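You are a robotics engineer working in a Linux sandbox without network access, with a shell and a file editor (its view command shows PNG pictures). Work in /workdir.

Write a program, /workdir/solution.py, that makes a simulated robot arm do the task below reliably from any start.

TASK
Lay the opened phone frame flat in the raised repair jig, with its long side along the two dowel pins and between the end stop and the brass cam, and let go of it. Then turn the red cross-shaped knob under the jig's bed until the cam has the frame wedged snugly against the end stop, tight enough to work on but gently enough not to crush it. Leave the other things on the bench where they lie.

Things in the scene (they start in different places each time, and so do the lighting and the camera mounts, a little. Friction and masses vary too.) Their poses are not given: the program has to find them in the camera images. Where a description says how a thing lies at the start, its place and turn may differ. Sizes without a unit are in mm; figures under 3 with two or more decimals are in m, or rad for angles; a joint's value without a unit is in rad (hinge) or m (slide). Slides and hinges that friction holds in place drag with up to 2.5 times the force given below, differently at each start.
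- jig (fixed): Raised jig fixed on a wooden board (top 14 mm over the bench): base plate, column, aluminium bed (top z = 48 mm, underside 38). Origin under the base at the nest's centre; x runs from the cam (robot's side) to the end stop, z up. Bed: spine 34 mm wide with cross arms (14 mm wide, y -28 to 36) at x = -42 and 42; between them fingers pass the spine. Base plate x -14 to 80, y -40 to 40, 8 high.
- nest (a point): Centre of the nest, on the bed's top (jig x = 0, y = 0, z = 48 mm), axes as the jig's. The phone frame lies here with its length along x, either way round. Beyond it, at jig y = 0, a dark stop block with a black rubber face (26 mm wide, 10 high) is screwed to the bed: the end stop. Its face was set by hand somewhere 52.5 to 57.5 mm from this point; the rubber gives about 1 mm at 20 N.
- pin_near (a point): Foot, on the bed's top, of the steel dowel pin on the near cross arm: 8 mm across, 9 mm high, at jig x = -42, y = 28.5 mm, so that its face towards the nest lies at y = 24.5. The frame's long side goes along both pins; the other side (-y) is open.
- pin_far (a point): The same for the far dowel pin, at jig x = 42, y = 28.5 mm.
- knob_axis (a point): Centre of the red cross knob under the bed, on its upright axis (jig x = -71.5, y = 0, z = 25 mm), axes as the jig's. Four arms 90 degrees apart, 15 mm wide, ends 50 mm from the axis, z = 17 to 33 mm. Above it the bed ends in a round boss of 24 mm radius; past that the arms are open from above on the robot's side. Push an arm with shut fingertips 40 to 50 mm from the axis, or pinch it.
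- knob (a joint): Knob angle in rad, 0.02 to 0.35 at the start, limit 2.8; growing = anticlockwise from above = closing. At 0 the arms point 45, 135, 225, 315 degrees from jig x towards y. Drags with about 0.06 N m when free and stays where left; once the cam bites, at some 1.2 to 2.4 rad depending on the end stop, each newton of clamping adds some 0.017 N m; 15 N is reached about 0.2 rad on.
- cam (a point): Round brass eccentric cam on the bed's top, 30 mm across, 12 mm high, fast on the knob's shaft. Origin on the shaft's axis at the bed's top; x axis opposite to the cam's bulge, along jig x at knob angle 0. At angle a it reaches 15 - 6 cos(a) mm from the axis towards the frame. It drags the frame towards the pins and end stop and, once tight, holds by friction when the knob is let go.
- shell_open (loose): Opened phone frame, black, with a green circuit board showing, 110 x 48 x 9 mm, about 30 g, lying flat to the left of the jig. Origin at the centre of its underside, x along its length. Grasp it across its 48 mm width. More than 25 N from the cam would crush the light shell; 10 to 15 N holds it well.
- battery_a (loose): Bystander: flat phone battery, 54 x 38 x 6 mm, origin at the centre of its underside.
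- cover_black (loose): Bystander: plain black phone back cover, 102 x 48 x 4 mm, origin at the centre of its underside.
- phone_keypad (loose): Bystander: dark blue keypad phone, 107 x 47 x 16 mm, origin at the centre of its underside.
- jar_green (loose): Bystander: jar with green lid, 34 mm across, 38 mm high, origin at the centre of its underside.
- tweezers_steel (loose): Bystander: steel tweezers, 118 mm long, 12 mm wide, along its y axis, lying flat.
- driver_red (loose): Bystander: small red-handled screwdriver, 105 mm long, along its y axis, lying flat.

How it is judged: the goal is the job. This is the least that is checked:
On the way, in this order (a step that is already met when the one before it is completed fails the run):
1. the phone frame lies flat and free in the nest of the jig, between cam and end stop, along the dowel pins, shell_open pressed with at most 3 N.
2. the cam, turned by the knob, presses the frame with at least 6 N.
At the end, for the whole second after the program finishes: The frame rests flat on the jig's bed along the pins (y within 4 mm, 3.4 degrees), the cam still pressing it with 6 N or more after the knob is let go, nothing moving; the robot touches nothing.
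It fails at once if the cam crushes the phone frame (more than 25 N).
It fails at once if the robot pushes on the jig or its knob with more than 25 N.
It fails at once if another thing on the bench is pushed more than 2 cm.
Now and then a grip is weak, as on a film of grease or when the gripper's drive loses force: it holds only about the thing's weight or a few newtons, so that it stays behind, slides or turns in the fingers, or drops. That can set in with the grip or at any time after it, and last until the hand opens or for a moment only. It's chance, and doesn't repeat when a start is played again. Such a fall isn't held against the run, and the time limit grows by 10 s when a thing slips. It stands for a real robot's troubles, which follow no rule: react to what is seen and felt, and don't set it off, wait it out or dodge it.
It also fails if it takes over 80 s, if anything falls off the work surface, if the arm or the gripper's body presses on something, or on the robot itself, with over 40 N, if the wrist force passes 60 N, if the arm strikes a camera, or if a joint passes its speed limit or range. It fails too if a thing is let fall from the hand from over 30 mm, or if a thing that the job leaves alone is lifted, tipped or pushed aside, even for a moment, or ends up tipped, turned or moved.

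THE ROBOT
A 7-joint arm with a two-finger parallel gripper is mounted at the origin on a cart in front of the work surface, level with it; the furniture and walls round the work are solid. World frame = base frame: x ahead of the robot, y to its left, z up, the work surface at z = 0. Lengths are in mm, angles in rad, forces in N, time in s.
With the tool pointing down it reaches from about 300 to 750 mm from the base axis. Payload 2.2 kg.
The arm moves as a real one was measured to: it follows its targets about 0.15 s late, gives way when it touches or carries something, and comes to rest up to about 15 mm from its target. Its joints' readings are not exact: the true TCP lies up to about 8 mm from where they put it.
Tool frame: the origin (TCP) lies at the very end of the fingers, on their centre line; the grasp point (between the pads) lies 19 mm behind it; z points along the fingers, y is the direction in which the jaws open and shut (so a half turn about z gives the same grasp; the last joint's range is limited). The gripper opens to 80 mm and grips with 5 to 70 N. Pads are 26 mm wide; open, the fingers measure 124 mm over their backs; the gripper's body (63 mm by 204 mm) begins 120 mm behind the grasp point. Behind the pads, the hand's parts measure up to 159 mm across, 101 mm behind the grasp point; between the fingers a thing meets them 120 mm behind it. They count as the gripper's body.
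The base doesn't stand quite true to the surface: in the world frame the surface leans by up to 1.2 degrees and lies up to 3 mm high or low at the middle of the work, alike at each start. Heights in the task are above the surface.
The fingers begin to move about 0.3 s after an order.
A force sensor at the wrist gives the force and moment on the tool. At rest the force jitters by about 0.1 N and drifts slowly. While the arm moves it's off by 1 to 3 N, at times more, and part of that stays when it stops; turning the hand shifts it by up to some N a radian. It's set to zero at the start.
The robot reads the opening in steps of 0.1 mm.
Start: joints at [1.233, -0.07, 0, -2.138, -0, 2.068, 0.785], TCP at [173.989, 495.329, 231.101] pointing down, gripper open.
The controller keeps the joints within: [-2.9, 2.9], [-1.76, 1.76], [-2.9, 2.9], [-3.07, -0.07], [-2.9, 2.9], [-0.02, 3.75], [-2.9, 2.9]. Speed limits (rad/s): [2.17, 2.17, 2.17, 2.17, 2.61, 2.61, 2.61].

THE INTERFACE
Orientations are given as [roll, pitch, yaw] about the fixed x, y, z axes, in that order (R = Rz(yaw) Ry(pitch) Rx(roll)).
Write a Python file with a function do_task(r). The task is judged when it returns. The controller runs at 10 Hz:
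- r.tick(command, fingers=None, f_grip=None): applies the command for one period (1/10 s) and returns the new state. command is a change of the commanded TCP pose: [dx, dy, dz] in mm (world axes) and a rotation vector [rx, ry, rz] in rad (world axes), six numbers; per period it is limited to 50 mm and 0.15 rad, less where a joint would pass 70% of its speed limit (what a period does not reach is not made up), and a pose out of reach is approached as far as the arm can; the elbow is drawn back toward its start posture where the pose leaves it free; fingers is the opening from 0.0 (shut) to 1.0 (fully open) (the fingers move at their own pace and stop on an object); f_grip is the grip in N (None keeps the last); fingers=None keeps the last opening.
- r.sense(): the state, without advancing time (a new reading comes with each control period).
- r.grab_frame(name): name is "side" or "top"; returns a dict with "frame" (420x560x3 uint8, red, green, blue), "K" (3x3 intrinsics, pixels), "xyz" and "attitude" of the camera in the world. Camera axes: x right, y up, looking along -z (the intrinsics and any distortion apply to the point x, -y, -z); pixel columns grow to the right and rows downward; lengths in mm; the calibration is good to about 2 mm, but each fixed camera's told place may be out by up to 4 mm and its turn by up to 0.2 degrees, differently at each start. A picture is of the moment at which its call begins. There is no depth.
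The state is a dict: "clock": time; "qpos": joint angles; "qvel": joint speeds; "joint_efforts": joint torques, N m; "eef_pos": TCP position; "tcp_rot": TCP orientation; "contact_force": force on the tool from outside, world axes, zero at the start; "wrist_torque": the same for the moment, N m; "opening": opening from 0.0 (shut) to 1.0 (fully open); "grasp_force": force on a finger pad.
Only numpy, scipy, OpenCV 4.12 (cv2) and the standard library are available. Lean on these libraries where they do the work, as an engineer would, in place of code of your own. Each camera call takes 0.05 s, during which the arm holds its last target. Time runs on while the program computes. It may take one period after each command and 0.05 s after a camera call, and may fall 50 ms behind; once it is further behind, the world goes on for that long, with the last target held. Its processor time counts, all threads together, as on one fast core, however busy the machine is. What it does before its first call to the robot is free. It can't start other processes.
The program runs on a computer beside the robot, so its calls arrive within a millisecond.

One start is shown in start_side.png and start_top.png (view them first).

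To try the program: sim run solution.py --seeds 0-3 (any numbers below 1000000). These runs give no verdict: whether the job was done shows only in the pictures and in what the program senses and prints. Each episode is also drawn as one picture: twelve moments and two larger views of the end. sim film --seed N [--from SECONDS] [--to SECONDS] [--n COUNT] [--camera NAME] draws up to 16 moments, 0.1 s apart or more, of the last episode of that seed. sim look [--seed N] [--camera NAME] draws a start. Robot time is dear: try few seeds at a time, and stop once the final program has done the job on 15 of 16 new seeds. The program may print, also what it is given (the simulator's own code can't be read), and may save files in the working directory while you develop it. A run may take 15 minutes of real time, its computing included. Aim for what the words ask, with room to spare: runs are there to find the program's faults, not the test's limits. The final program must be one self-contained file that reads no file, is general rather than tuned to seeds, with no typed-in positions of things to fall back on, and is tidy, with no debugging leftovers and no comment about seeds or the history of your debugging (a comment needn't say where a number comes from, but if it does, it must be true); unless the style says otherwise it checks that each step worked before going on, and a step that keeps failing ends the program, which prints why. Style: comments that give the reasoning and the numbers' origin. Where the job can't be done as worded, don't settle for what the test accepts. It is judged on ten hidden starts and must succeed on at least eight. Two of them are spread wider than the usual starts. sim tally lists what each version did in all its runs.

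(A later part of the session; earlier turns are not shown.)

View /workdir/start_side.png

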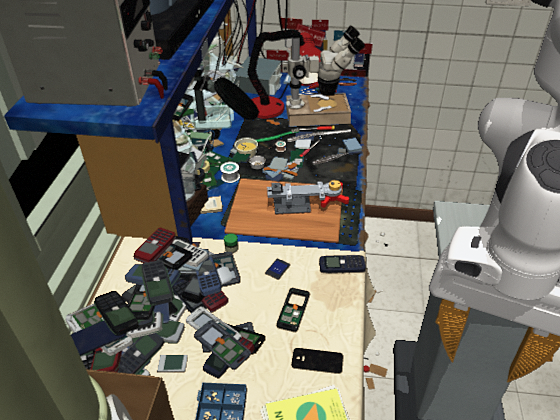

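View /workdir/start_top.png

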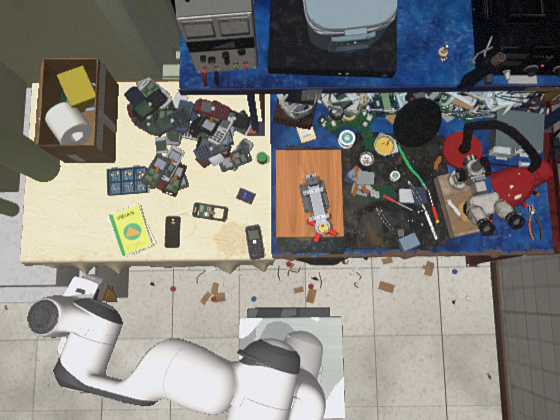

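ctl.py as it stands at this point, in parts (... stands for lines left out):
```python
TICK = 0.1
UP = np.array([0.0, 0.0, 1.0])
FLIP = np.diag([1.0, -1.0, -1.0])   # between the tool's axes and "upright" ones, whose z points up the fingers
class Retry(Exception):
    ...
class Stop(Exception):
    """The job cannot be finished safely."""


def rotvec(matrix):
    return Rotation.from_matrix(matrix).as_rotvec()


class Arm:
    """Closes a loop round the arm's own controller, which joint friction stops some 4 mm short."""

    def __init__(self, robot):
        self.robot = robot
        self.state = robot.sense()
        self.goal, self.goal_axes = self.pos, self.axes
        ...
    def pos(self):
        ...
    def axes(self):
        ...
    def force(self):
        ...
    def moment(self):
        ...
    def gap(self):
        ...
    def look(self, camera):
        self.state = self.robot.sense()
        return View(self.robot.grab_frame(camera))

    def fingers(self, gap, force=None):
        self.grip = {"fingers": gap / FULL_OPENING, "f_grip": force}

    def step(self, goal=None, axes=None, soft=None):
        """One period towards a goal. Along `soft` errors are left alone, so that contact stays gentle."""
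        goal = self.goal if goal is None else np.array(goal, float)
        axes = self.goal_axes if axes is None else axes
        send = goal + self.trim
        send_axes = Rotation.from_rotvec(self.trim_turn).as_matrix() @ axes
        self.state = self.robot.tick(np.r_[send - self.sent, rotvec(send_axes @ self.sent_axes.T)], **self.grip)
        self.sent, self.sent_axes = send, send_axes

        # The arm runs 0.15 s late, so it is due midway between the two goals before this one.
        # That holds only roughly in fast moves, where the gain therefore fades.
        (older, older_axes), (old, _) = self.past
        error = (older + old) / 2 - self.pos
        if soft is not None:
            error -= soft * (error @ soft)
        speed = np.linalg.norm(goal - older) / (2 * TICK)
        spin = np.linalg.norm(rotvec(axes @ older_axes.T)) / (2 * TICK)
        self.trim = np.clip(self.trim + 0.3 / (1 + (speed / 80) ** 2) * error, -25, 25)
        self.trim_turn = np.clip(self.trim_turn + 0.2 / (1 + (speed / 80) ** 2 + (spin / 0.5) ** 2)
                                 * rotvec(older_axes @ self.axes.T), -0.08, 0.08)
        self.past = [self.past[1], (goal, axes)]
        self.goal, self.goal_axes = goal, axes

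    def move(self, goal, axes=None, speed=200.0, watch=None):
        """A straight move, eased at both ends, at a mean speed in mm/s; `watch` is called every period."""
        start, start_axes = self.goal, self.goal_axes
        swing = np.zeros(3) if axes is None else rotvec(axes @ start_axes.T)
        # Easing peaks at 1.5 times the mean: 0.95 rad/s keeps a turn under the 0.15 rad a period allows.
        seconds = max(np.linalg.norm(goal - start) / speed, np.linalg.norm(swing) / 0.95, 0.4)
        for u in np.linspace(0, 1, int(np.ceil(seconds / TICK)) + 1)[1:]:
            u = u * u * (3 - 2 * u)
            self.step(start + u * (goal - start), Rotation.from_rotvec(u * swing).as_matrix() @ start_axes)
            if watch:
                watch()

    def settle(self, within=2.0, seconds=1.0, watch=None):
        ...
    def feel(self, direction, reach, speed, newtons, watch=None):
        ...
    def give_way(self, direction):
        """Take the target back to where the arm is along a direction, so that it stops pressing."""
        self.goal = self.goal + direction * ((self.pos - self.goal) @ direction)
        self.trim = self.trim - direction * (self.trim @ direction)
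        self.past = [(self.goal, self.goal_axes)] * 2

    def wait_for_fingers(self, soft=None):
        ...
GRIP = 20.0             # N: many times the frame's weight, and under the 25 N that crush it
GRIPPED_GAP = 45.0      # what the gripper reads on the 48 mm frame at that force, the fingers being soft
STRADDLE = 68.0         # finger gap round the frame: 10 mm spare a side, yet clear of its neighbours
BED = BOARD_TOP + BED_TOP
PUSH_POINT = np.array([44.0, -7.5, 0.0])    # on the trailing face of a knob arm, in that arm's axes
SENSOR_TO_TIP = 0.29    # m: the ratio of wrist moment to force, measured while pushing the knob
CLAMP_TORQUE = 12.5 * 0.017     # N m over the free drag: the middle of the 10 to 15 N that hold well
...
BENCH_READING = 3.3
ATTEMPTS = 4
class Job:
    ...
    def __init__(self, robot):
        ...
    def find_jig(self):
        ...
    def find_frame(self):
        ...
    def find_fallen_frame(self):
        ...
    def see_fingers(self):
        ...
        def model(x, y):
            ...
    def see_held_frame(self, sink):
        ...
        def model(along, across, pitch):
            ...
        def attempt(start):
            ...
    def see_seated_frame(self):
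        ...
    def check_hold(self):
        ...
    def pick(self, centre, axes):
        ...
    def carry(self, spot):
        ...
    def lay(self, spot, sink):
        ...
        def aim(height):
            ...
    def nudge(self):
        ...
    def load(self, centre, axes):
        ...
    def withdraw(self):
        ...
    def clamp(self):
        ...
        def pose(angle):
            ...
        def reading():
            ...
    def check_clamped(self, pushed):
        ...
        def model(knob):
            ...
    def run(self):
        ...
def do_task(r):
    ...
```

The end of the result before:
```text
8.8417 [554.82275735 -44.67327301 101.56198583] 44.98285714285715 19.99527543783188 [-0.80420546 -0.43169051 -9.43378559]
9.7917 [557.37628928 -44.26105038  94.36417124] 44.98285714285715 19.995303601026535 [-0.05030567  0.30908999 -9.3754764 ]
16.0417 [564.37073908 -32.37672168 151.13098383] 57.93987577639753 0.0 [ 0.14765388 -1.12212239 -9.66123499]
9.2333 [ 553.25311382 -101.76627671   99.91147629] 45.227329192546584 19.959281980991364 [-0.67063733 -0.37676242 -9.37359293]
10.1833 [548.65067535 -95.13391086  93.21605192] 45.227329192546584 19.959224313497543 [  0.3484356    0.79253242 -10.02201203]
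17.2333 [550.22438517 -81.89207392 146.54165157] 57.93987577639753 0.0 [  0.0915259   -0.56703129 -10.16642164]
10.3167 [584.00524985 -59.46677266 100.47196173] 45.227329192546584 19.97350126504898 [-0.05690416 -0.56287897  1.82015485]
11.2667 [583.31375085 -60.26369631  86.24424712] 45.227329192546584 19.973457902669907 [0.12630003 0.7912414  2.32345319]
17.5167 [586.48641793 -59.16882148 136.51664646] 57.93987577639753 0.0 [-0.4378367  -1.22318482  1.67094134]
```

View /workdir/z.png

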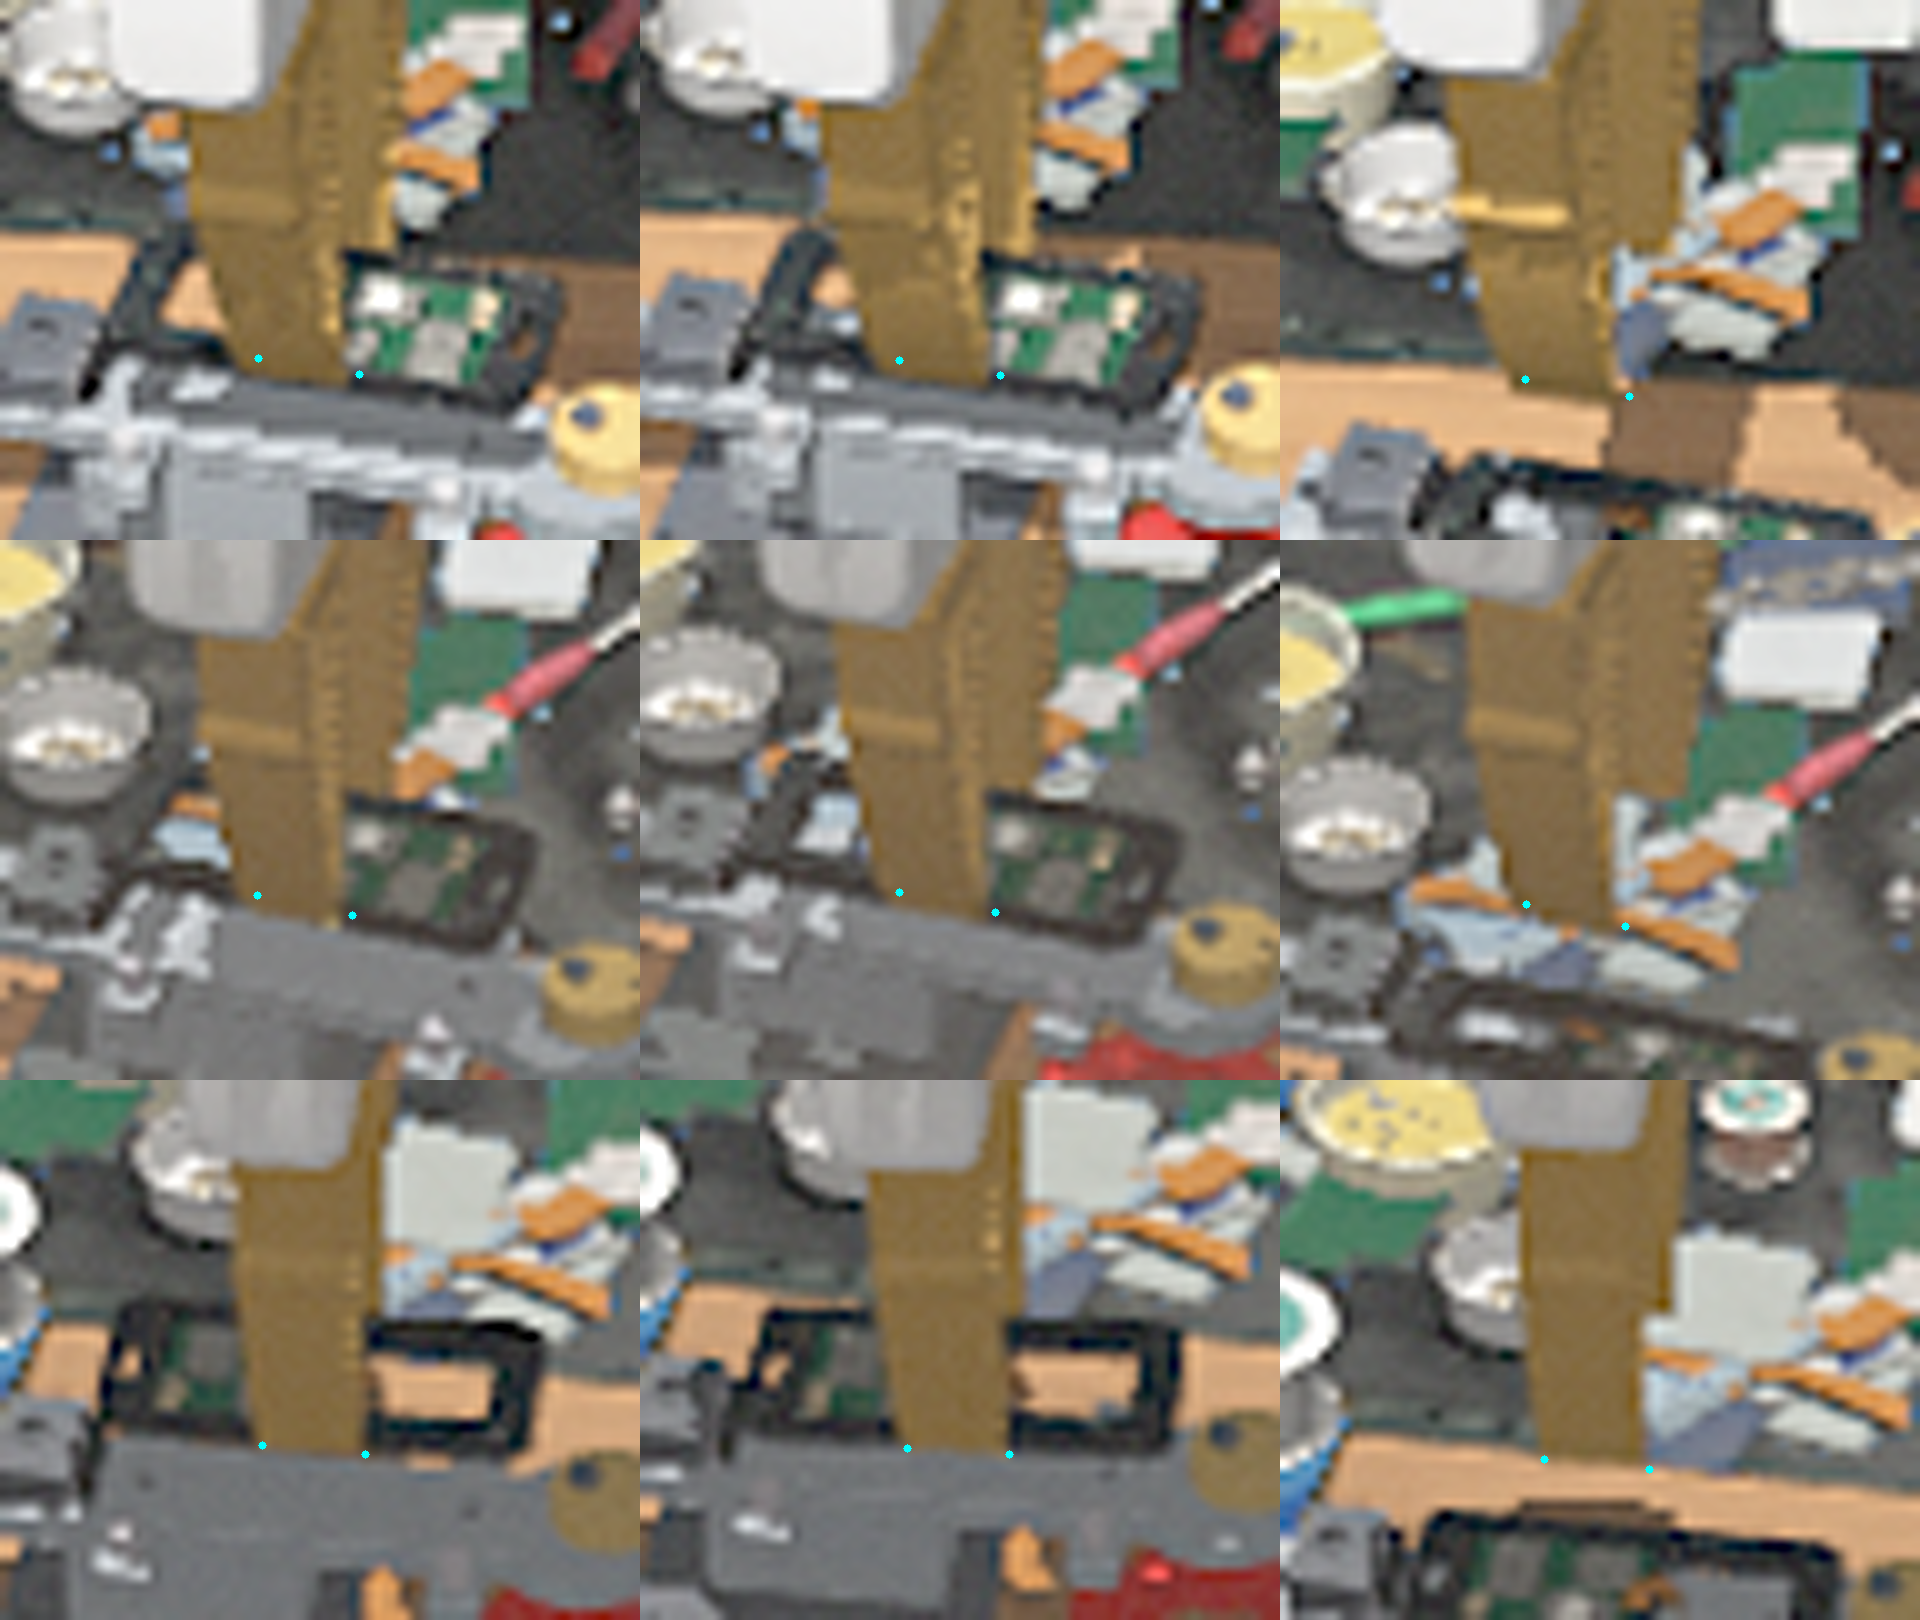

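```bash
cd /workdir; cat > lg.py <<'E'
import pickle,numpy as np,sys
from scipy.spatial.transform import Rotation as Rot
np.set_printoptions(precision=1,suppress=True,linewidth=200)
log,pics=pickle.load(open(sys.argv[1],'rb')); c=pics[0][1]['eef_pos'].copy()
for l in log:
    c=c+l['cmd'][:3]
    if float(sys.argv[2])<=l['clock']<=float(sys.argv[3]): print('%.1f'%l['clock'],l['eef_pos'],c-l['eef_pos'],np.degrees(Rot.from_matrix(Rot.from_euler('xyz',l['tcp_rot']).as_matrix()@np.diag([1,-1,-1])).as_euler('xyz')),l['contact_force'],'%.1f %.1f'%(l['opening']*80,l['grasp_force']))
E
python3 lg.py d/run_1799217076741.pkl 2.3 13
```

```text
2.4 [515.6 234.4  46.1] [ 8.6  9.6 -3.1] [-0.8  0.3  2.1] [-2.  -1.5 -0.3] 68.0 0.0
2.5 [518.2 236.1  44.9] [ 7.4  9.7 -2.2] [-0.8  0.2  1.5] [-1.8 -1.4 -0.3] 68.0 0.0
2.6 [518.6 239.8  45.2] [ 8.   7.1 -2.8] [-0.6  0.2  1.1] [-1.8 -0.6  0.1] 68.0 0.0
2.7 [519.  242.3  45.8] [ 8.6  4.6 -3.7] [-0.4  0.2  0.8] [-2.2 -1.  -0.1] 68.0 0.0
2.8 [519.6 242.6  45.8] [ 8.7  3.5 -4.3] [-0.2  0.2  0.4] [-1.8 -1.  -0.6] 68.0 0.0
2.9 [520.6 241.1  45. ] [ 8.5  3.5 -6.1] [-0.   0.3  0.1] [-1.9 -1.  -0. ] 68.0 0.0
3.0 [521.  240.3  43.8] [  8.7   2.4 -10.1] [ 0.   0.4 -0.1] [-1.6 -1.3  0.6] 68.0 0.0
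3.1 [521.6 239.2  40.7] [  8.6   1.4 -13.1] [ 0.1  0.4 -0.2] [-2.  -1.5  0.9] 68.0 0.0
3.2 [522.4 237.4  35.1] [  8.1   1.4 -12.6] [ 0.   0.4 -0.4] [-1.7 -1.9 -0. ] 68.0 0.0
3.3 [523.2 235.5  28.3] [ 7.4  2.5 -8.1] [-0.   0.4 -0.6] [-0.9 -1.5  0.7] 68.0 0.0
3.4 [523.8 234.5  23. ] [ 6.6  3.3 -2.8] [-0.   0.4 -0.7] [-1.9 -0.9  0.1] 68.0 0.0
3.5 [524.2 234.8  21.2] [ 5.9  2.8 -0.3] [ 0.1  0.4 -0.7] [-1.3 -1.1 -0.2] 68.0 0.0
3.6 [524.6 235.8  21.2] [5.1 1.3 0.6] [ 0.3  0.3 -0.7] [-1.9 -1.5  0.7] 68.0 0.0
3.7 [524.7 236.5  21.1] [ 4.4 -0.1  1.5] [ 0.4  0.3 -0.7] [-1.8 -1.4  0.1] 68.0 0.0
3.8 [524.8 236.8  21. ] [ 3.8 -1.4  2.5] [ 0.5  0.3 -0.7] [-2.1 -1.   0.4] 68.0 0.0
3.9 [525.  236.4  20.9] [ 3.  -2.   1.7] [ 0.5  0.3 -0.6] [-1.5 -0.8  0.3] 68.0 0.0
4.0 [525.2 235.6  20.7] [ 2.1 -2.1  0.1] [ 0.4  0.3 -0.4] [-1.3 -1.3 -0. ] 68.0 0.0
4.1 [524.9 234.8  20. ] [ 1.8 -1.9 -1. ] [ 0.3  0.3 -0.2] [-2.1 -1.   0.3] 68.0 0.0
4.2 [523.9 233.9  18.5] [ 2.2 -1.4 -1.3] [ 0.2  0.3 -0.1] [-1.8 -1.2  0.1] 68.0 0.0
4.3 [522.7 233.2  16.9] [ 3.  -0.9 -1.5] [0.2 0.2 0.1] [-1.5 -1.1  0.1] 68.0 0.0
4.4 [521.8 232.9  15.6] [ 3.9 -0.5 -2. ] [0.1 0.2 0.3] [-1.7 -1.   0.1] 68.0 0.0
4.5 [521.2 232.7  14.6] [ 4.8 -0.2 -2.7] [0.1 0.1 0.4] [-2.1 -1.   0.2] 68.0 0.0
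4.6 [520.8 232.6  13.8] [ 5.7  0.1 -3.8] [0.1 0.1 0.5] [-1.7 -1.1  0.5] 68.0 0.0
4.7 [520.5 232.6  13.2] [ 6.5  0.3 -5. ] [0.2 0.  0.5] [-1.6 -1.1  0.4] 68.0 0.0
4.8 [520.4 232.6  12.5] [ 7.3  0.5 -6.1] [ 0.2 -0.   0.4] [-1.6 -0.6  0.2] 68.0 0.0
4.9 [520.5 232.6  11.2] [ 7.9  0.8 -6.5] [ 0.1 -0.1  0.3] [-1.7 -1.1  0.1] 68.0 0.0
5.0 [520.6 232.5   9.2] [ 8.5  1.1 -6.4] [ 0.1 -0.1  0.3] [-2.5 -1.  -0.1] 68.0 0.0
5.1 [520.6 232.3   7.1] [ 9.1  1.5 -6. ] [ 0.1 -0.1  0.2] [-2.2 -1.4  0.1] 68.0 0.0
5.2 [520.7 232.3   5.1] [ 9.6  1.8 -5.9] [ 0.1 -0.1  0.2] [-1.8 -1.   0. ] 68.0 0.0
5.3 [520.8 232.4   3.9] [10.1  2.  -6.5] [ 0.1 -0.2  0.1] [-3.6 -2.1  4.3] 68.0 2.4
5.4 [521.  232.5   4. ] [10.4  2.2 -0.1] [ 0.1 -0.2  0.2] [-4.3 -2.1  4. ] 68.0 1.9
5.5 [522.3 233.    4.8] [ 9.7  1.9 -0.9] [ 0.1 -0.3  0.2] [-2.9 -1.1  0.2] 68.0 0.0
5.6 [524.7 234.1   6.4] [ 7.5  0.9 -2.6] [ 0.2 -0.5  0.1] [-1.8 -0.6  0.1] 68.0 0.0
5.7 [525.7 234.6   7.1] [ 5.9  0.2 -3.3] [ 0.2 -0.6  0.1] [-1.7 -1.2  0.3] 61.9 0.0
5.8 [525.7 234.6   7.1] [ 5.  -0.2 -3.2] [ 0.2 -0.6  0. ] [-2.  -1.2  0.2] 52.4 0.0
5.9 [525.6 234.6   7. ] [ 4.2 -0.5 -3.1] [ 0.2 -0.6  0. ] [-2.1 -1.1  0.6] 45.0 20.0
6.0 [525.6 234.5   7. ] [ 3.4 -0.8 -3.1] [ 0.2 -0.6  0. ] [-2.1 -1.1  2.1] 45.0 20.0
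6.1 [525.6 234.6   6.9] [ 2.5 -1.2 -0.2] [ 0.2 -0.6  0. ] [-2.8 -1.4  2.9] 45.0 20.0
6.2 [525.7 234.6   7. ] [ 1.6 -1.6  6.3] [ 0.2 -0.6  0. ] [-4.  -2.   2.6] 45.0 20.0
6.3 [526.9 235.    7.8] [-0.2 -2.3 15.7] [ 0.2 -0.7  0. ] [-2.2 -0.6 -1. ] 45.0 20.0
6.4 [529.6 236.2  12.2] [-3.5 -3.7 23.8] [ 0.3 -1.   0.1] [-1.3 -0.5 -1.2] 45.0 20.0
6.5 [531.4 237.2  22.4] [-5.9 -5.  26.5] [ 0.4 -1.1  0.1] [-0.2 -1.5 -1.2] 45.0 20.0
6.6 [531.9 237.7  36.8] [-7.2 -5.8 23.5] [ 0.5 -1.1  0.1] [-3.  -1.9 -1.7] 45.0 20.0
6.7 [530.9 237.6  51.5] [-7.2 -6.2 16.9] [ 0.5 -1.   0.1] [-0.3 -0.9 -0.6] 45.0 20.0
6.8 [529.4 237.1  63.2] [-6.7 -6.2  8.4] [ 0.5 -0.8  0.1] [-0.7 -1.   1. ] 45.0 20.0
6.9 [527.9 236.3  69.7] [-6.2 -9.8  2.3] [ 0.5 -0.6  0.1] [-1.5 -0.6  1. ] 45.0 20.0
7.0 [526.7 233.9  70.6] [ -5.1 -18.2   2.2] [ 0.3 -0.4 -0. ] [-2.   0.3  0.2] 45.0 20.0
7.1 [526.2 226.8  68.5] [ -3.4 -27.    5.8] [ 0.1 -0.1 -0.5] [-0.2 -0.1  0.5] 45.0 20.0
7.2 [527.5 213.5  67.3] [ -2.4 -33.8   9.4] [-0.1  0.1 -1.5] [-1.7 -0.6  0.2] 45.0 20.0
7.3 [530.8 194.1  68.7] [ -3.  -37.9  10.7] [-0.3  0.1 -2.5] [-3.8  0.1 -0.6] 45.0 20.0
7.4 [535.  169.9  72. ] [ -4.  -39.6  10.3] [-0.4 -0.  -3.5] [-1.8 -1.9  0.1] 45.0 20.0
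7.5 [538.5 142.9  75.8] [ -4.3 -39.9   9.5] [-0.4 -0.1 -4.4] [-1.8 -0.1  0.1] 45.0 20.0
7.6 [541.4 114.8  79.5] [ -3.9 -39.6   8.9] [-0.5 -0.2 -5.2] [-1.4 -1.6  0.6] 45.0 20.0
7.7 [544.1  86.2  82.9] [ -3.4 -38.2   8.5] [-0.6 -0.3 -6.1] [-2.1 -1.4 -1.5] 45.0 20.0
7.8 [546.9  57.8  86.1] [ -3.1 -35.5   8. ] [-0.7 -0.4 -7. ] [-4.  -4.1 -1.6] 45.0 20.0
7.9 [549.3  30.5  89. ] [ -2.7 -31.5   7.6] [-0.8 -0.5 -7.8] [-3.5 -1.4 -0.6] 45.0 20.0
8.0 [550.6   5.6  91.2] [ -1.6 -26.3   7.6] [-0.9 -0.6 -8.5] [-3.  -0.4  0.1] 45.0 20.0
8.1 [551.6 -15.8  93.3] [ -0.7 -20.    7.1] [-0.9 -0.7 -9.2] [-2.3 -1.7  0.7] 45.0 20.0
8.2 [552.9 -32.6  95.8] [ -0.7 -12.8   5.8] [-1.  -0.8 -9.6] [-2.1 -1.3 -0.5] 45.0 20.0
8.3 [553.9 -44.1  98.2] [-1.2 -4.2  4. ] [ -1.   -0.8 -10. ] [-2.1 -1.5  0.3] 45.0 20.0
8.4 [554.3 -49.8  99.7] [-1.2  2.6  2.6] [ -1.   -0.8 -10.1] [-1.5 -2.5 -0.3] 45.0 20.0
8.5 [554.3 -50.1 100.3] [-0.5  4.5  1.9] [ -1.   -0.7 -10. ] [-1.6 -1.3 -0.3] 45.0 20.0
8.6 [554.4 -47.3 100.5] [0.3 3.  1.4] [-0.9 -0.6 -9.7] [-1.4 -1.4 -0.4] 45.0 20.0
8.7 [554.6 -45.  101. ] [0.9 1.1 0.7] [-0.9 -0.5 -9.5] [-1.7 -0.7 -0.8] 45.0 20.0
8.8 [554.8 -44.7 101.6] [ 1.4  0.5 -0.3] [-0.8 -0.4 -9.4] [-2.4 -1.1 -0.1] 45.0 20.0
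9.0 [554.9 -46.3 102.2] [ 2.   2.  -2.4] [-0.7 -0.3 -9.4] [-2.5 -1.2 -0.1] 45.0 20.0
9.1 [555.  -46.7 101.9] [ 2.6  3.1 -4.6] [-0.6 -0.3 -9.3] [-2.2 -1.4 -0.1] 45.0 20.0
9.2 [554.8 -46.1 100.3] [ 3.3  3.4 -5.5] [-0.5 -0.1 -9.3] [-1.7 -0.9 -0.6] 45.0 20.0
9.3 [554.5 -45.1  97.6] [ 4.2  2.8 -4.2] [-0.4  0.1 -9.3] [-1.8 -1.1 -0.2] 45.0 20.0
9.4 [554.6 -44.1  95.1] [ 4.8  2.  -2.1] [-0.3  0.3 -9.3] [-2.1 -1.1  0. ] 45.0 20.0
9.5 [555.3 -43.8  93.8] [ 4.8  1.6 -0.9] [-0.2  0.4 -9.3] [-2.  -1.1 -0.5] 45.0 20.0
9.6 [556.3 -44.   93.7] [ 4.3  1.7 -0.5] [-0.2  0.4 -9.3] [-2.2 -1.4 -0.4] 45.0 20.0
9.7 [557.  -44.2  94.1] [ 3.8  1.9 -0.7] [-0.1  0.3 -9.4] [-1.9 -1.2 -0.2] 45.0 20.0
9.8 [557.4 -44.3  94.4] [ 3.4  1.9 -0.8] [-0.1  0.3 -9.4] [-2.2 -1.2 -0.1] 45.0 20.0
9.9 [557.4 -44.1  94.3] [ 3.3  1.8 -1.1] [ 0.   0.3 -9.4] [-2.3 -1.2 -0.3] 45.0 20.0
10.0 [557.6 -43.9  94.4] [ 3.1  1.7 -1.9] [ 0.1  0.3 -9.4] [-2.5 -0.8 -0.1] 45.0 20.0
10.1 [558.2 -43.9  94.4] [ 2.5  1.6 -2.8] [ 0.1  0.4 -9.4] [-2.3 -1.  -0.3] 45.0 20.0
10.2 [558.3 -44.   93.8] [ 2.1  1.7 -2.9] [ 0.1  0.9 -9.4] [-2.5 -1.5  0. ] 45.0 20.0
10.3 [558.6 -44.1  92.8] [ 1.4  1.8 -2.1] [ 0.1  1.3 -9.4] [-2.  -1.1 -0.2] 45.0 20.0
10.4 [559.  -44.2  91.6] [ 0.6  1.9 -1.1] [ 0.   1.7 -9.4] [-2.1 -1.1 -0.3] 45.0 20.0
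10.5 [558.8 -44.   90.8] [ 0.3  1.8 -0.2] [ 0.1  1.9 -9.4] [-2.1 -0.9 -0.5] 45.0 20.0
10.6 [558.4 -43.7  90.8] [0.3 1.5 0.1] [ 0.1  2.  -9.4] [-2.  -1.  -0.5] 45.0 20.0
10.7 [558.1 -43.5  91.1] [0.2 1.2 0.2] [ 0.1  2.1 -9.4] [-2.  -0.9 -0.2] 45.0 20.0
10.8 [557.8 -43.3  91.4] [ 0.2  0.9 -1.2] [ 0.2  2.2 -9.4] [-2.1 -1.2 -0.2] 45.0 20.0
10.9 [557.5 -43.2  91.3] [ 0.4  0.6 -2.5] [ 0.2  2.3 -9.4] [-2.2 -1.2 -0.1] 45.0 20.0
11.0 [557.2 -43.2  90.6] [ 0.6  0.3 -3.3] [ 0.2  2.4 -9.4] [-2.  -1.1  0.1] 45.0 20.0
11.1 [556.6 -43.1  89.3] [ 1.2  0.  -3.4] [ 0.3  2.5 -9.5] [-2.2 -0.9 -0.4] 45.0 20.0
11.2 [555.9 -43.   87.7] [ 2.1 -0.3 -3.2] [ 0.3  2.7 -9.5] [-2.2 -1.3  0. ] 45.0 20.0
11.3 [555.3 -42.9  86.3] [ 3.1 -0.7 -3.1] [ 0.3  2.8 -9.5] [-2.3 -1.  -0.3] 45.0 20.0
11.4 [554.8 -42.8  85. ] [ 4.2 -1.1 -3.3] [ 0.3  3.  -9.5] [-1.9 -1.1 -0. ] 45.0 20.0
11.5 [554.3 -42.7  83.9] [ 5.4 -1.5 -3.5] [ 0.3  3.1 -9.5] [-1.9 -1.4 -0.1] 45.0 20.0
11.6 [553.9 -42.7  82.8] [ 6.7 -1.9 -3.8] [ 0.3  3.2 -9.5] [-2.2 -0.9 -0.3] 45.0 20.0
11.7 [553.7 -42.6  81.7] [ 7.8 -2.3 -4.1] [ 0.3  3.3 -9.5] [-2.  -0.8  0.2] 45.0 20.0
11.8 [553.7 -42.6  80.5] [ 8.9 -2.7 -4.4] [ 0.3  3.4 -9.5] [-1.9 -1.4 -0. ] 45.0 20.0
11.9 [553.7 -42.6  79.4] [ 9.9 -3.1 -4.6] [ 0.3  3.5 -9.5] [-2.6 -1.1  1.6] 45.0 20.0
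12.0 [553.7 -42.6  79. ] [11.  -3.5 -5.7] [ 0.3  3.5 -9.5] [-3.5 -1.1  2.3] 45.0 20.0
12.1 [554.3 -42.7  79. ] [11.4 -3.8  0. ] [ 0.4  3.4 -9.5] [-3.2 -1.   1.5] 45.0 20.0
12.2 [555.9 -42.8  79.8] [10.6 -4.  -0.8] [ 0.4  3.2 -9.5] [-1.5 -1.5 -0.7] 45.0 20.0
12.3 [558.1 -42.9  81. ] [ 8.9 -4.4 -2. ] [ 0.4  2.9 -9.5] [-1.8 -1.1  0. ] 45.0 20.0
12.4 [559.  -42.8  81.3] [ 7.7 -4.8 -2.3] [ 0.5  2.7 -9.5] [-1.9 -1.1  0.2] 51.2 0.0
12.5 [559.5 -43.   81.4] [ 6.7 -4.9 -2.4] [ 0.4  2.6 -9.4] [-2.1 -1.1 -0.1] 57.1 0.0
12.6 [559.7 -43.4  81.4] [ 5.8 -4.8 -2.4] [ 0.4  2.6 -9.4] [-2.3 -1.2  0.3] 57.9 0.0
12.7 [559.7 -43.8  81.4] [ 5.  -4.6 -2.4] [ 0.3  2.6 -9.3] [-2.  -1.   0.2] 57.9 0.0
12.8 [559.7 -44.1  81.4] [ 4.6 -3.  -2.4] [ 0.2  2.6 -9.2] [-2.  -0.8  0.1] 57.9 0.0
12.9 [559.6 -43.7  81.3] [ 4.2 -1.9 -3. ] [ 0.2  2.6 -9.1] [-2.2 -1.2  0.4] 57.9 0.0
```

```bash
cd /workdir; cat > ident.py <<'E'
import pickle,glob,numpy as np,cv2
from scipy.spatial.transform import Rotation as Rot
np.set_printoptions(precision=3,suppress=True,linewidth=200)
DH=[(0,.333,0),(0,0,-1),(0,.316,1),(.0825,0,1),(-.0825,.384,-1),(0,0,1),(.088,0,1)]
def fk(q):
    R=np.eye(3);p=np.zeros(3);Z=[];P=[]
    for (a,d,al),t in zip(DH,q):
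        p=p+R[:,0]*a; R=R@Rot.from_euler('XZ',[al*np.pi/2,t]).as_matrix(); p=p+R[:,2]*d; Z.append(R[:,2]);P.append(p)
    return np.array(Z),np.array(P)
def jac(q,tcp):
    Z,P=fk(q); return np.vstack([np.cross(Z,tcp-P).T,Z.T])
def load():
    runs=[]
    log,_=pickle.load(open('d/e0.pkl','rb'))
    runs.append([(l,l['cp'],Rot.from_euler('xyz',l['cR'])) for l in log])
    for fn in sorted(glob.glob('d/run_*'))[1:6]:
        log,pics=pickle.load(open(fn,'rb')); c=pics[0][1]['eef_pos'].copy(); R=Rot.from_euler('xyz',pics[0][1]['tcp_rot']); o=[]
        for l in log[:-45]:
            c=c+l['cmd'][:3]; R=Rot.from_rotvec(l['cmd'][3:])*R; o.append((l,c,R))
        runs.append(o)
    return runs
if __name__=='__main__':
    runs=load(); l=runs[0][50][0]; Z,P=fk(l['qpos']); print((l['eef_pos']/1e3-P[-1]), Z[-1])
    T=[];V=[]
    for run in runs:
        M0=None
        for k in range(3,len(run)):
            l,c,R=run[k]
            if np.abs(l['wrist_torque']-run[k-1][0]['wrist_torque']).max()>.05 or np.abs(l['wrist_torque']).max()>.35 or l['contact_force'][2]>1.5: continue
            if np.abs(l['qvel']).max()>.25: continue
            c=(run[k-1][1]+run[k-2][1])/2; R=run[k-2][2]
            e=np.r_[(c-l['eef_pos'])/1e3,(R*Rot.from_euler('xyz',l['tcp_rot']).inv()).as_rotvec()]
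            J=jac(l['qpos'],l['eef_pos']/1e3); dq=np.linalg.pinv(J)@e
            Jf=jac(l['qpos'],fk(l['qpos'])[1][-1]+.107*fk(l['qpos'])[0][-1])
            K=lambda J:J.T@np.diag([750]*3+[15]*3)@J+np.diag([40,30,50,25,35,25,10])
            T.append([dq*100,K(J)@dq,K(Jf)@dq]); V.append((l['qpos']-run[k-1][0]['qpos'])/(l['clock']-run[k-1][0]['clock']))
    T=np.array(T);V=np.array(V); im=np.full((900,7*270,3),255,np.uint8)
    for m in range(3):
        for j in range(7):
            cv2.line(im,(j*270,m*300+150),(j*270+260,m*300+150),(200,200,200));cv2.line(im,(j*270+135,m*300),(j*270+135,m*300+290),(200,200,200))
            for t,v in zip(T[:,m,j],V[:,j]): cv2.circle(im,(int(j*270+135+np.clip(v*1500,-130,130)),int(m*300+150-np.clip(t*(40 if m else 60),-145,145))),1,(200,0,0),-1)
    cv2.imwrite('z.png',im)
E
python3 ident.py
```

View /workdir/z.png

```text
[-0.003 -0.005 -0.312] [-0.01  -0.015 -1.   ]
```

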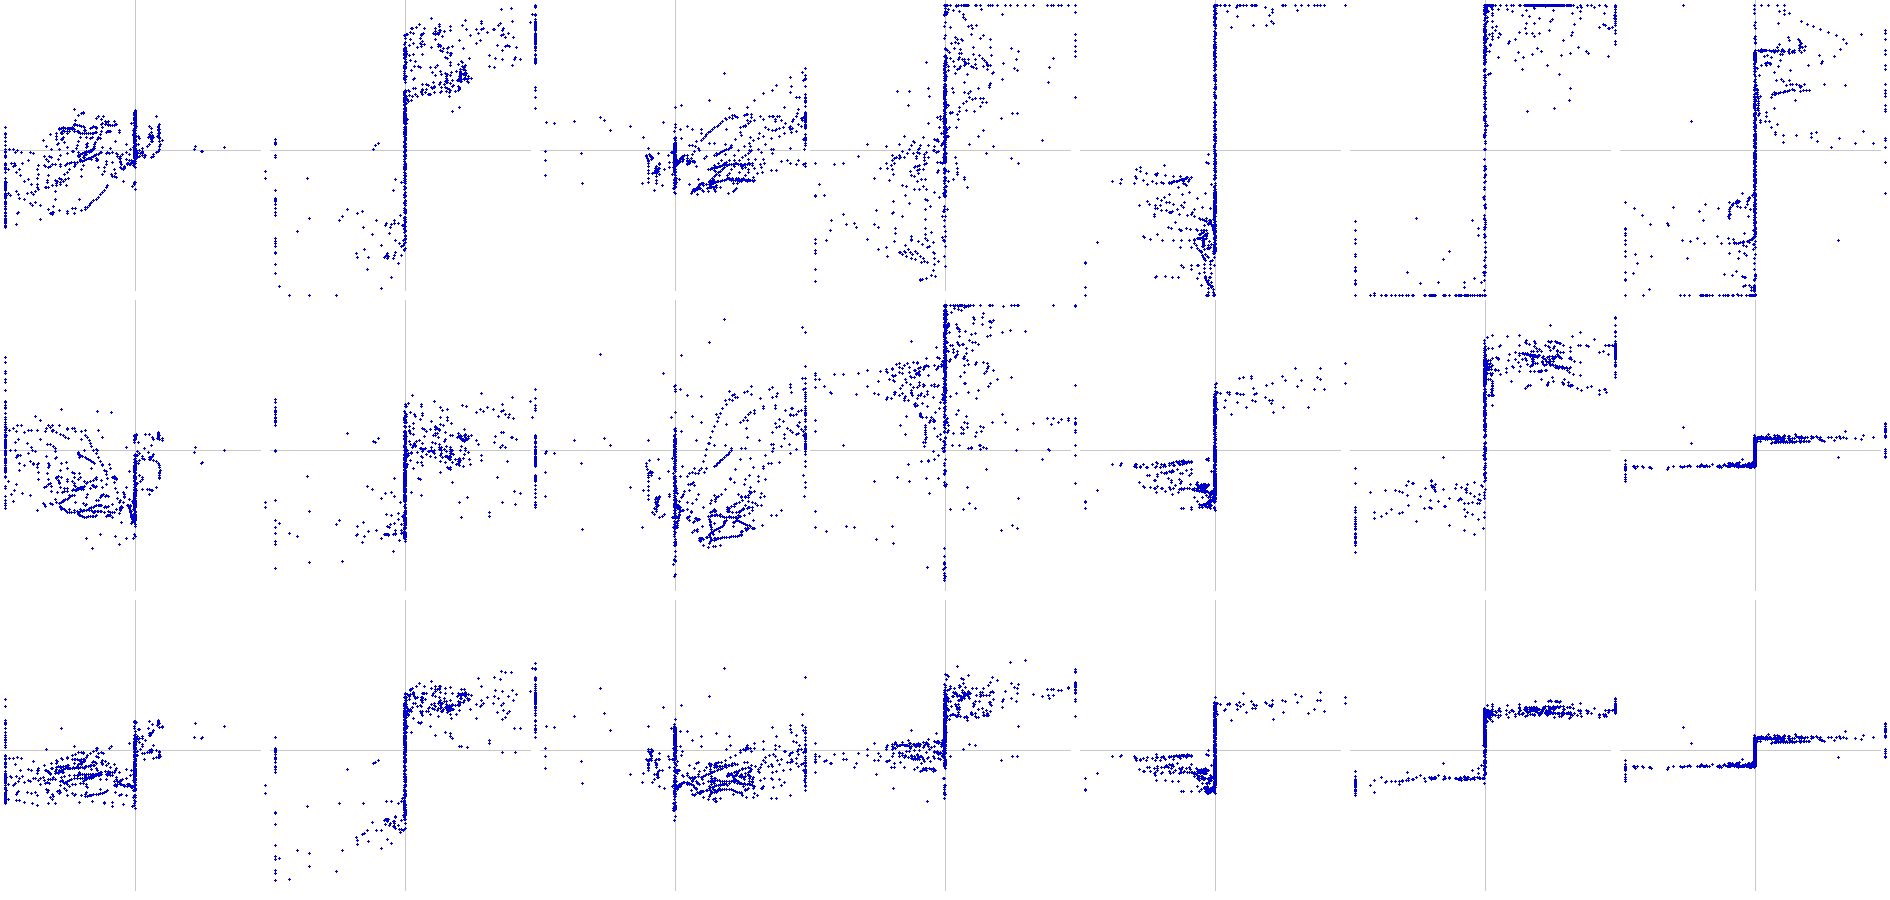

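```bash
cd /workdir; cat > armsim.py <<'E'
import numpy as np
from scipy.spatial.transform import Rotation as Rot
DH=[(0,.333,0),(0,0,-1),(0,.316,1),(.0825,0,1),(-.0825,.384,-1),(0,0,1),(.088,0,1)]
def fk(q):
    R=np.eye(3);p=np.zeros(3);Z=[];P=[]
    for (a,d,al),t in zip(DH,q):
        c,s=np.cos(t),np.sin(t); ca,sa=(1,0) if al==0 else (0,al)
        p=p+R[:,0]*a; R=R@np.array([[c,-s,0],[ca*s,ca*c,-sa],[sa*s,sa*c,ca]]); p=p+R[:,2]*d; Z.append(R[:,2]);P.append(p)
    return np.array(Z),np.array(P),p+.312*R[:,2],R@Rot.from_euler('z',-np.pi/4).as_matrix()
def jac(Z,P,x): return np.vstack([np.cross(Z,x-P).T,Z.T])
Q0=np.array([1.233,-.0713,0,-2.141,0,2.068,.785])
class Sim:
    def __init__(s,f=(.5,1.5,.5,.72,.85,.83,.35),b=(-.1,-.4,0,.68,.25,.13,-.05),delay=.0,visc=1.,q=Q0):
        s.q=q.copy();s.v=np.zeros(7);s.qd=q.copy();s.t=0;s.f=np.array(f);s.b=np.array(b);s.delay=delay;s.visc=visc
        _,_,s.cp,s.cR=fk(q); s.hist=[(0,s.qd.copy())]; s.floor=-1;s.F=np.zeros(3); s.lam=np.zeros(7)
    def sense(s):
        _,_,p,R=fk(s.q); return dict(clock=s.t,qpos=s.q.copy(),qvel=s.v.copy(),eef_pos=p*1e3,tcp_rot=Rot.from_matrix(R).as_euler('xyz'),contact_force=s.F.copy(),wrist_torque=np.zeros(3),opening=1)
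    def tick(s,c,**k):
        c=np.array(c); s.cp=s.cp+c[:3]/1e3; s.cR=Rot.from_rotvec(c[3:]).as_matrix()@s.cR
        for i in range(3):
            Z,P,p,R=fk(s.qd);J=jac(Z,P,p);Jp=np.linalg.pinv(J)
            s.qd=s.qd+Jp@np.r_[s.cp-p,Rot.from_matrix(s.cR@R.T).as_rotvec()]+(i==0)*.1*(np.eye(7)-Jp@J)@(Q0-s.qd)*1
        s.hist=s.hist[-3:]+[(s.t+.1,s.qd.copy())]; ts=[h[0] for h in s.hist]; qs=np.array([h[1] for h in s.hist])
        Z,P,p,R=fk(s.q);Jf=jac(Z,P,P[-1]+.107*Z[-1]);Jt=jac(Z,P,p)[:3];q0=s.q.copy()
        K=Jf.T@np.diag([750]*3+[15]*3)@Jf+np.diag([40,30,50,25,35,25,10]);D=(Jf.T@np.diag([37]*3+[2]*3)@Jf+np.diag([4,6,5,5,3,2,1]))*s.visc
        M=np.eye(7)*.1
        for n,m,x in((3,5,P[2]),(4,3,(P[3]+P[4])/2),(5,3,P[4]),(7,2,P[6]+.12*Z[6])):
            Jm=jac(Z,P,x)[:3]*(np.arange(7)<n);M=M+m*Jm.T@Jm
        h=.01;A=M+h*D
        for i in range(10):
            s.t+=h; qd=np.array([np.interp(s.t-s.delay,ts,qs[:,j]) for j in range(7)])
            z=p[2]+Jt[2]@(s.q-q0); s.F=np.array([0,0,max(0,s.floor-z)*8000])
            r=M@s.v+h*(K@(qd-s.q)-s.b+Jt.T@s.F); v=s.v.copy()
            for it in range(12):
                for j in range(7):
                    u=r[j]-A[j]@v+A[j,j]*v[j]; v[j]=np.sign(u)*max(abs(u)-h*s.f[j],0)/A[j,j]
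            s.v=v;s.q=s.q+h*v
        return s.sense()
if __name__=='__main__':
    import pickle
    np.set_printoptions(precision=2,suppress=True,linewidth=200)
    log,pics=pickle.load(open('d/run_1799217076741.pkl','rb'))
    for delay in (0,.03,.06):
      for visc in (1,1.3):
        s=Sim(delay=delay,visc=visc);E=[]
        s.cp=s.cp+np.array([.38,1.08,.82])/1e3*0
        for l in log[:45]+log[45:120]:
            o=s.tick(l['cmd']);E.append(o['eef_pos']-l['eef_pos'])
            s.floor=.0039
        E=np.array(E);print(delay,visc,np.sqrt((E**2).mean(0)),E[22:46].mean(0),E[22:46].std(0),E[85:115].std(0))
E
python3 armsim.py
```

```text
0 1 [6.23 8.8  4.06] [ 0.36 -2.81 -0.82] [0.52 1.18 1.54] [0.68 1.17 0.58]
0 1.3 [4.82 7.3  2.99] [ 0.18 -2.78 -0.16] [0.59 1.16 1.48] [0.64 1.14 0.52]
0.03 1 [3.9  6.08 2.57] [ 0.35 -2.66 -0.34] [0.47 1.25 1.04] [0.56 1.13 0.37]
0.03 1.3 [2.54 4.66 1.6 ] [ 0.17 -2.62  0.31] [0.53 1.25 1.06] [0.53 1.1  0.34]
0.06 1 [1.7  3.59 1.21] [ 0.34 -2.5   0.14] [0.46 1.35 0.61] [0.45 1.09 0.24]
0.06 1.3 [0.9  2.59 0.91] [ 0.16 -2.48  0.78] [0.49 1.35 0.8 ] [0.42 1.06 0.25]
```

```bash
cd /workdir; python3 - <<'E'
def between(s,a,b,new):
    i=s.index(a); j=s.index(b,i); return s[:i]+new+s[j:]
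s=open('ctl.py').read()
s=between(s,"class Arm:","    @property\n    def pos",'''# The arm's links (modified Denavit-Hartenberg a and d in m, twist in quarter turns): those of a Franka
# arm, whose joint ranges this one has. They reproduce the TCP that it reports.
LINKS = [(0, 0.333, 0), (0, 0, -1), (0, 0.316, 1), (0.0825, 0, 1), (-0.0825, 0.384, -1), (0, 0, 1), (0.088, 0, 1)]
FLANGE = 0.107
# Its servo acts as springs at the joints and at the flange, against dry friction (N m) in every joint.
# With these usual Franka gains, logged moves showed clean friction steps of the sizes below.
JOINT_SPRINGS = np.diag([40, 30, 50, 25, 35, 25, 10])
FLANGE_SPRINGS = np.diag([750, 750, 750, 15, 15, 15])
JOINT_FRICTION = np.array([0.5, 1.5, 0.5, 0.72, 0.85, 0.83, 0.35])
JOINT_LOAD = np.array([-0.1, -0.4, 0.0, 0.68, 0.25, 0.13, -0.05])       # the steps' offsets from zero
TO_METRES = np.array([1e-3, 1e-3, 1e-3, 1, 1, 1])
P = dict(comp=0.9, eps=0.001, kappa=0.3, ki=0.2, kr=0.1, wr=0.5)


def jacobians(joints, tcp):
    """The Jacobians of the TCP and of the flange, in m and rad."""
    rotation, origin, axes, origins = np.eye(3), np.zeros(3), [], []
    for (a, d, twist), angle in zip(LINKS, joints):
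        origin = origin + a * rotation[:, 0]
        rotation = rotation @ Rotation.from_euler("XZ", [twist * np.pi / 2, angle]).as_matrix()
        origin = origin + d * rotation[:, 2]
        axes.append(rotation[:, 2])
        origins.append(origin)
    axes, origins = np.array(axes), np.array(origins)
    return [np.vstack([np.cross(axes, point - origins).T, axes.T])
            for point in (tcp / 1000, origin + FLANGE * axes[-1])]


class Arm:
    """Follows goals to about 1 mm. Left to itself, each joint sticks in turn and the tips stray by 4 mm."""

    def __init__(self, robot):
        self.robot = robot
        self.state = robot.sense()
        self.goal, self.goal_axes = self.pos, self.axes
        self.sent, self.sent_axes = self.pos, self.axes
        self.past = [(self.goal, self.goal_axes)] * 2
        self.trim = np.zeros(6)         # integrated error, mm and rad
        self.heading = np.zeros(7)      # the way each joint is meant to slide, -1 to 1
        self.grip = {}

''')
s=between(s,"    def step(self","    def move(self",'''    def step(self, goal=None, axes=None, soft=None):
        """One period towards a goal. Along `soft` errors are left alone, so that contact stays gentle."""
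        goal = self.goal if goal is None else np.array(goal, float)
        axes = self.goal_axes if axes is None else axes
        # The arm runs 0.15 s late, so it is due between the last goal but one and the one before that.
        (older, older_axes), (old, _) = self.past
        error = np.r_[(older + old) / 2 - self.pos, rotvec(older_axes @ self.axes.T)]
        if soft is not None:
            error[:3] -= soft * (error[:3] @ soft)
        advance = np.r_[goal - self.goal, rotvec(axes @ self.goal_axes.T)]
        # That holds only roughly in fast moves (over 8 mm or 0.05 rad a period), so the error fades there.
        error /= 1 + np.sum((advance / [8, 8, 8, 0.05, 0.05, 0.05]) ** 2)
        self.trim += error * ([P['ki']] * 3 + [P['kr']] * 3)
        self.trim = np.clip(self.trim, -0.02 / TO_METRES * [1, 1, 1, 4, 4, 4], 0.02 / TO_METRES * [1, 1, 1, 4, 4, 4])

        # Lead each joint by the stretch of spring that its friction takes up in the way it should go.
        tip, flange = jacobians(self.state["qpos"], self.pos)
        wanted = np.linalg.pinv(tip) @ ((advance + P['kappa'] * error * ([1] * 3 + [P['wr']] * 3)) * TO_METRES)
        self.heading = np.clip(self.heading + wanted / P['eps'], -1, 1)
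        stretch = np.linalg.solve(JOINT_SPRINGS + flange.T @ FLANGE_SPRINGS @ flange,
                                  JOINT_LOAD + P['comp'] * JOINT_FRICTION * self.heading)
        lead = self.trim + tip @ stretch / TO_METRES

        send, send_axes = goal + lead[:3], Rotation.from_rotvec(lead[3:]).as_matrix() @ axes
        self.state = self.robot.tick(np.r_[send - self.sent, rotvec(send_axes @ self.sent_axes.T)], **self.grip)
        self.sent, self.sent_axes = send, send_axes
        self.past = [self.past[1], (self.goal, self.goal_axes)] if P.get('late') else [self.past[1], (goal, axes)]
        self.goal, self.goal_axes = goal, axes

''')
s=s.replace("        self.trim = self.trim - direction * (self.trim @ direction)\n","")
open('ctl.py','w').write(s)
E
cat > tune.py <<'E'
import numpy as np,sys
from armsim import Sim
from multiprocessing import Pool
ns={}; exec(open('vis.py').read()+open('ctl.py').read(),ns); turn=ns['turn'];UP=ns['UP']
def trial(p,seed):
    ns['P'].clear();ns['P'].update(p); g=np.random.default_rng(seed)
    s=Sim(delay=.06,visc=1.15); s.f=s.f*g.uniform(.85,1.15,7); s.b=s.b+g.normal(0,.1,7)
    a=ns['Arm'](s); x=np.array([g.uniform(480,590),g.uniform(-120,-20),65]); R=turn(g.uniform(-.2,.2))
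    a.move(np.array([g.uniform(420,550),230,70]),turn(g.uniform(-1,1)),speed=300)
    a.move(x+34*UP,R); a.settle(3,.6)
    x=x+[g.normal(2,2),g.normal(0,3),0]; a.move(x+19*UP,speed=35);a.settle(1.2,.6)
    x=x+[g.normal(0,.5),g.normal(0,.5),0]; a.move(x+16*UP,speed=35);a.settle(1.2,.6); t=s.t
    E=[]; s.floor=.065
    a.feel(-UP,22,14,2.5,watch=lambda:E.append(np.r_[a.pos-x,np.degrees(ns['rotvec'](a.axes@R.T))]))
    E=np.array(E); E=E[E[:,2]<13]
    return np.r_[np.abs(E[:,[0,1,3,4,5]]).max(0),t]
def ev(p):
    r=np.array([trial(p,i) for i in range(8)]); return p,r.mean(0),r.max(0)
if __name__=='__main__':
    np.set_printoptions(precision=2,suppress=True,linewidth=200)
    b=dict(comp=0.9, eps=0.001, kappa=0.3, ki=0.2, kr=0.1, wr=0.5)
    b.update(eval(sys.argv[1]))
    L=[b]+[dict(b,**d) for d in eval(sys.argv[2])]
    for p,m,x in Pool(4).imap(ev,L): print({k:v for k,v in p.items() if v!=b.get(k)},m,x)
E
OPENBLAS_NUM_THREADS=1 python3 tune.py '{}' "[dict(comp=0,ki=.3,kr=.2),dict(comp=.7),dict(comp=1),dict(eps=.0003),dict(eps=.003),dict(kappa=0),dict(kappa=.1),dict(kappa=.7),dict(ki=.1),dict(ki=.35),dict(kr=0),dict(kr=.03),dict(wr=0),dict(wr=1),dict(late=1)]"
```

```text
{} [0.69 0.56 0.09 0.13 0.1  5.42] [1.31 1.42 0.17 0.22 0.26 5.9 ]
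{'comp': 0, 'ki': 0.3, 'kr': 0.2} [1.03 0.6  0.11 0.21 0.07 5.64] [1.24 0.96 0.18 0.27 0.25 6.  ]
{'comp': 0.7} [0.85 0.53 0.1  0.15 0.08 5.37] [1.23 1.57 0.17 0.2  0.17 6.  ]
{'comp': 1} [0.69 0.38 0.08 0.12 0.06 5.55] [1.18 0.65 0.15 0.19 0.11 6.  ]
{'eps': 0.0003} [0.71 0.39 0.09 0.12 0.08 5.37] [1.33 1.15 0.15 0.22 0.17 5.8 ]
{'eps': 0.003} [0.8  0.61 0.06 0.11 0.08 5.51] [1.13 1.55 0.08 0.16 0.18 5.9 ]
{'kappa': 0} [1.28 0.42 0.09 0.14 0.1  5.32] [2.28 0.89 0.17 0.31 0.32 5.6 ]
{'kappa': 0.1} [1.11 0.32 0.08 0.12 0.06 5.45] [1.41 0.55 0.11 0.17 0.2  5.9 ]
{'kappa': 0.7} [0.6  0.63 0.09 0.12 0.09 5.47] [0.9  1.47 0.17 0.18 0.18 6.  ]
{'ki': 0.1} [0.53 0.44 0.09 0.11 0.09 5.46] [1.14 1.36 0.16 0.2  0.27 6.  ]
{'ki': 0.35} [0.85 0.51 0.11 0.16 0.08 5.64] [1.46 0.83 0.18 0.2  0.2  6.  ]
{'kr': 0} [0.81 0.46 0.13 0.17 0.17 5.41] [1.09 1.18 0.21 0.25 0.25 5.9 ]
{'kr': 0.03} [0.81 0.44 0.07 0.14 0.15 5.39] [1.38 1.21 0.16 0.21 0.31 5.8 ]
{'wr': 0} [0.74 0.62 0.11 0.13 0.15 5.4 ] [1.37 1.5  0.21 0.24 0.52 5.8 ]
{'wr': 1} [0.64 0.3  0.07 0.13 0.08 5.42] [1.02 0.49 0.14 0.16 0.15 5.9 ]
{'late': 1} [0.8  0.29 0.06 0.12 0.03 5.41] [0.97 0.72 0.09 0.15 0.08 6.  ]
```

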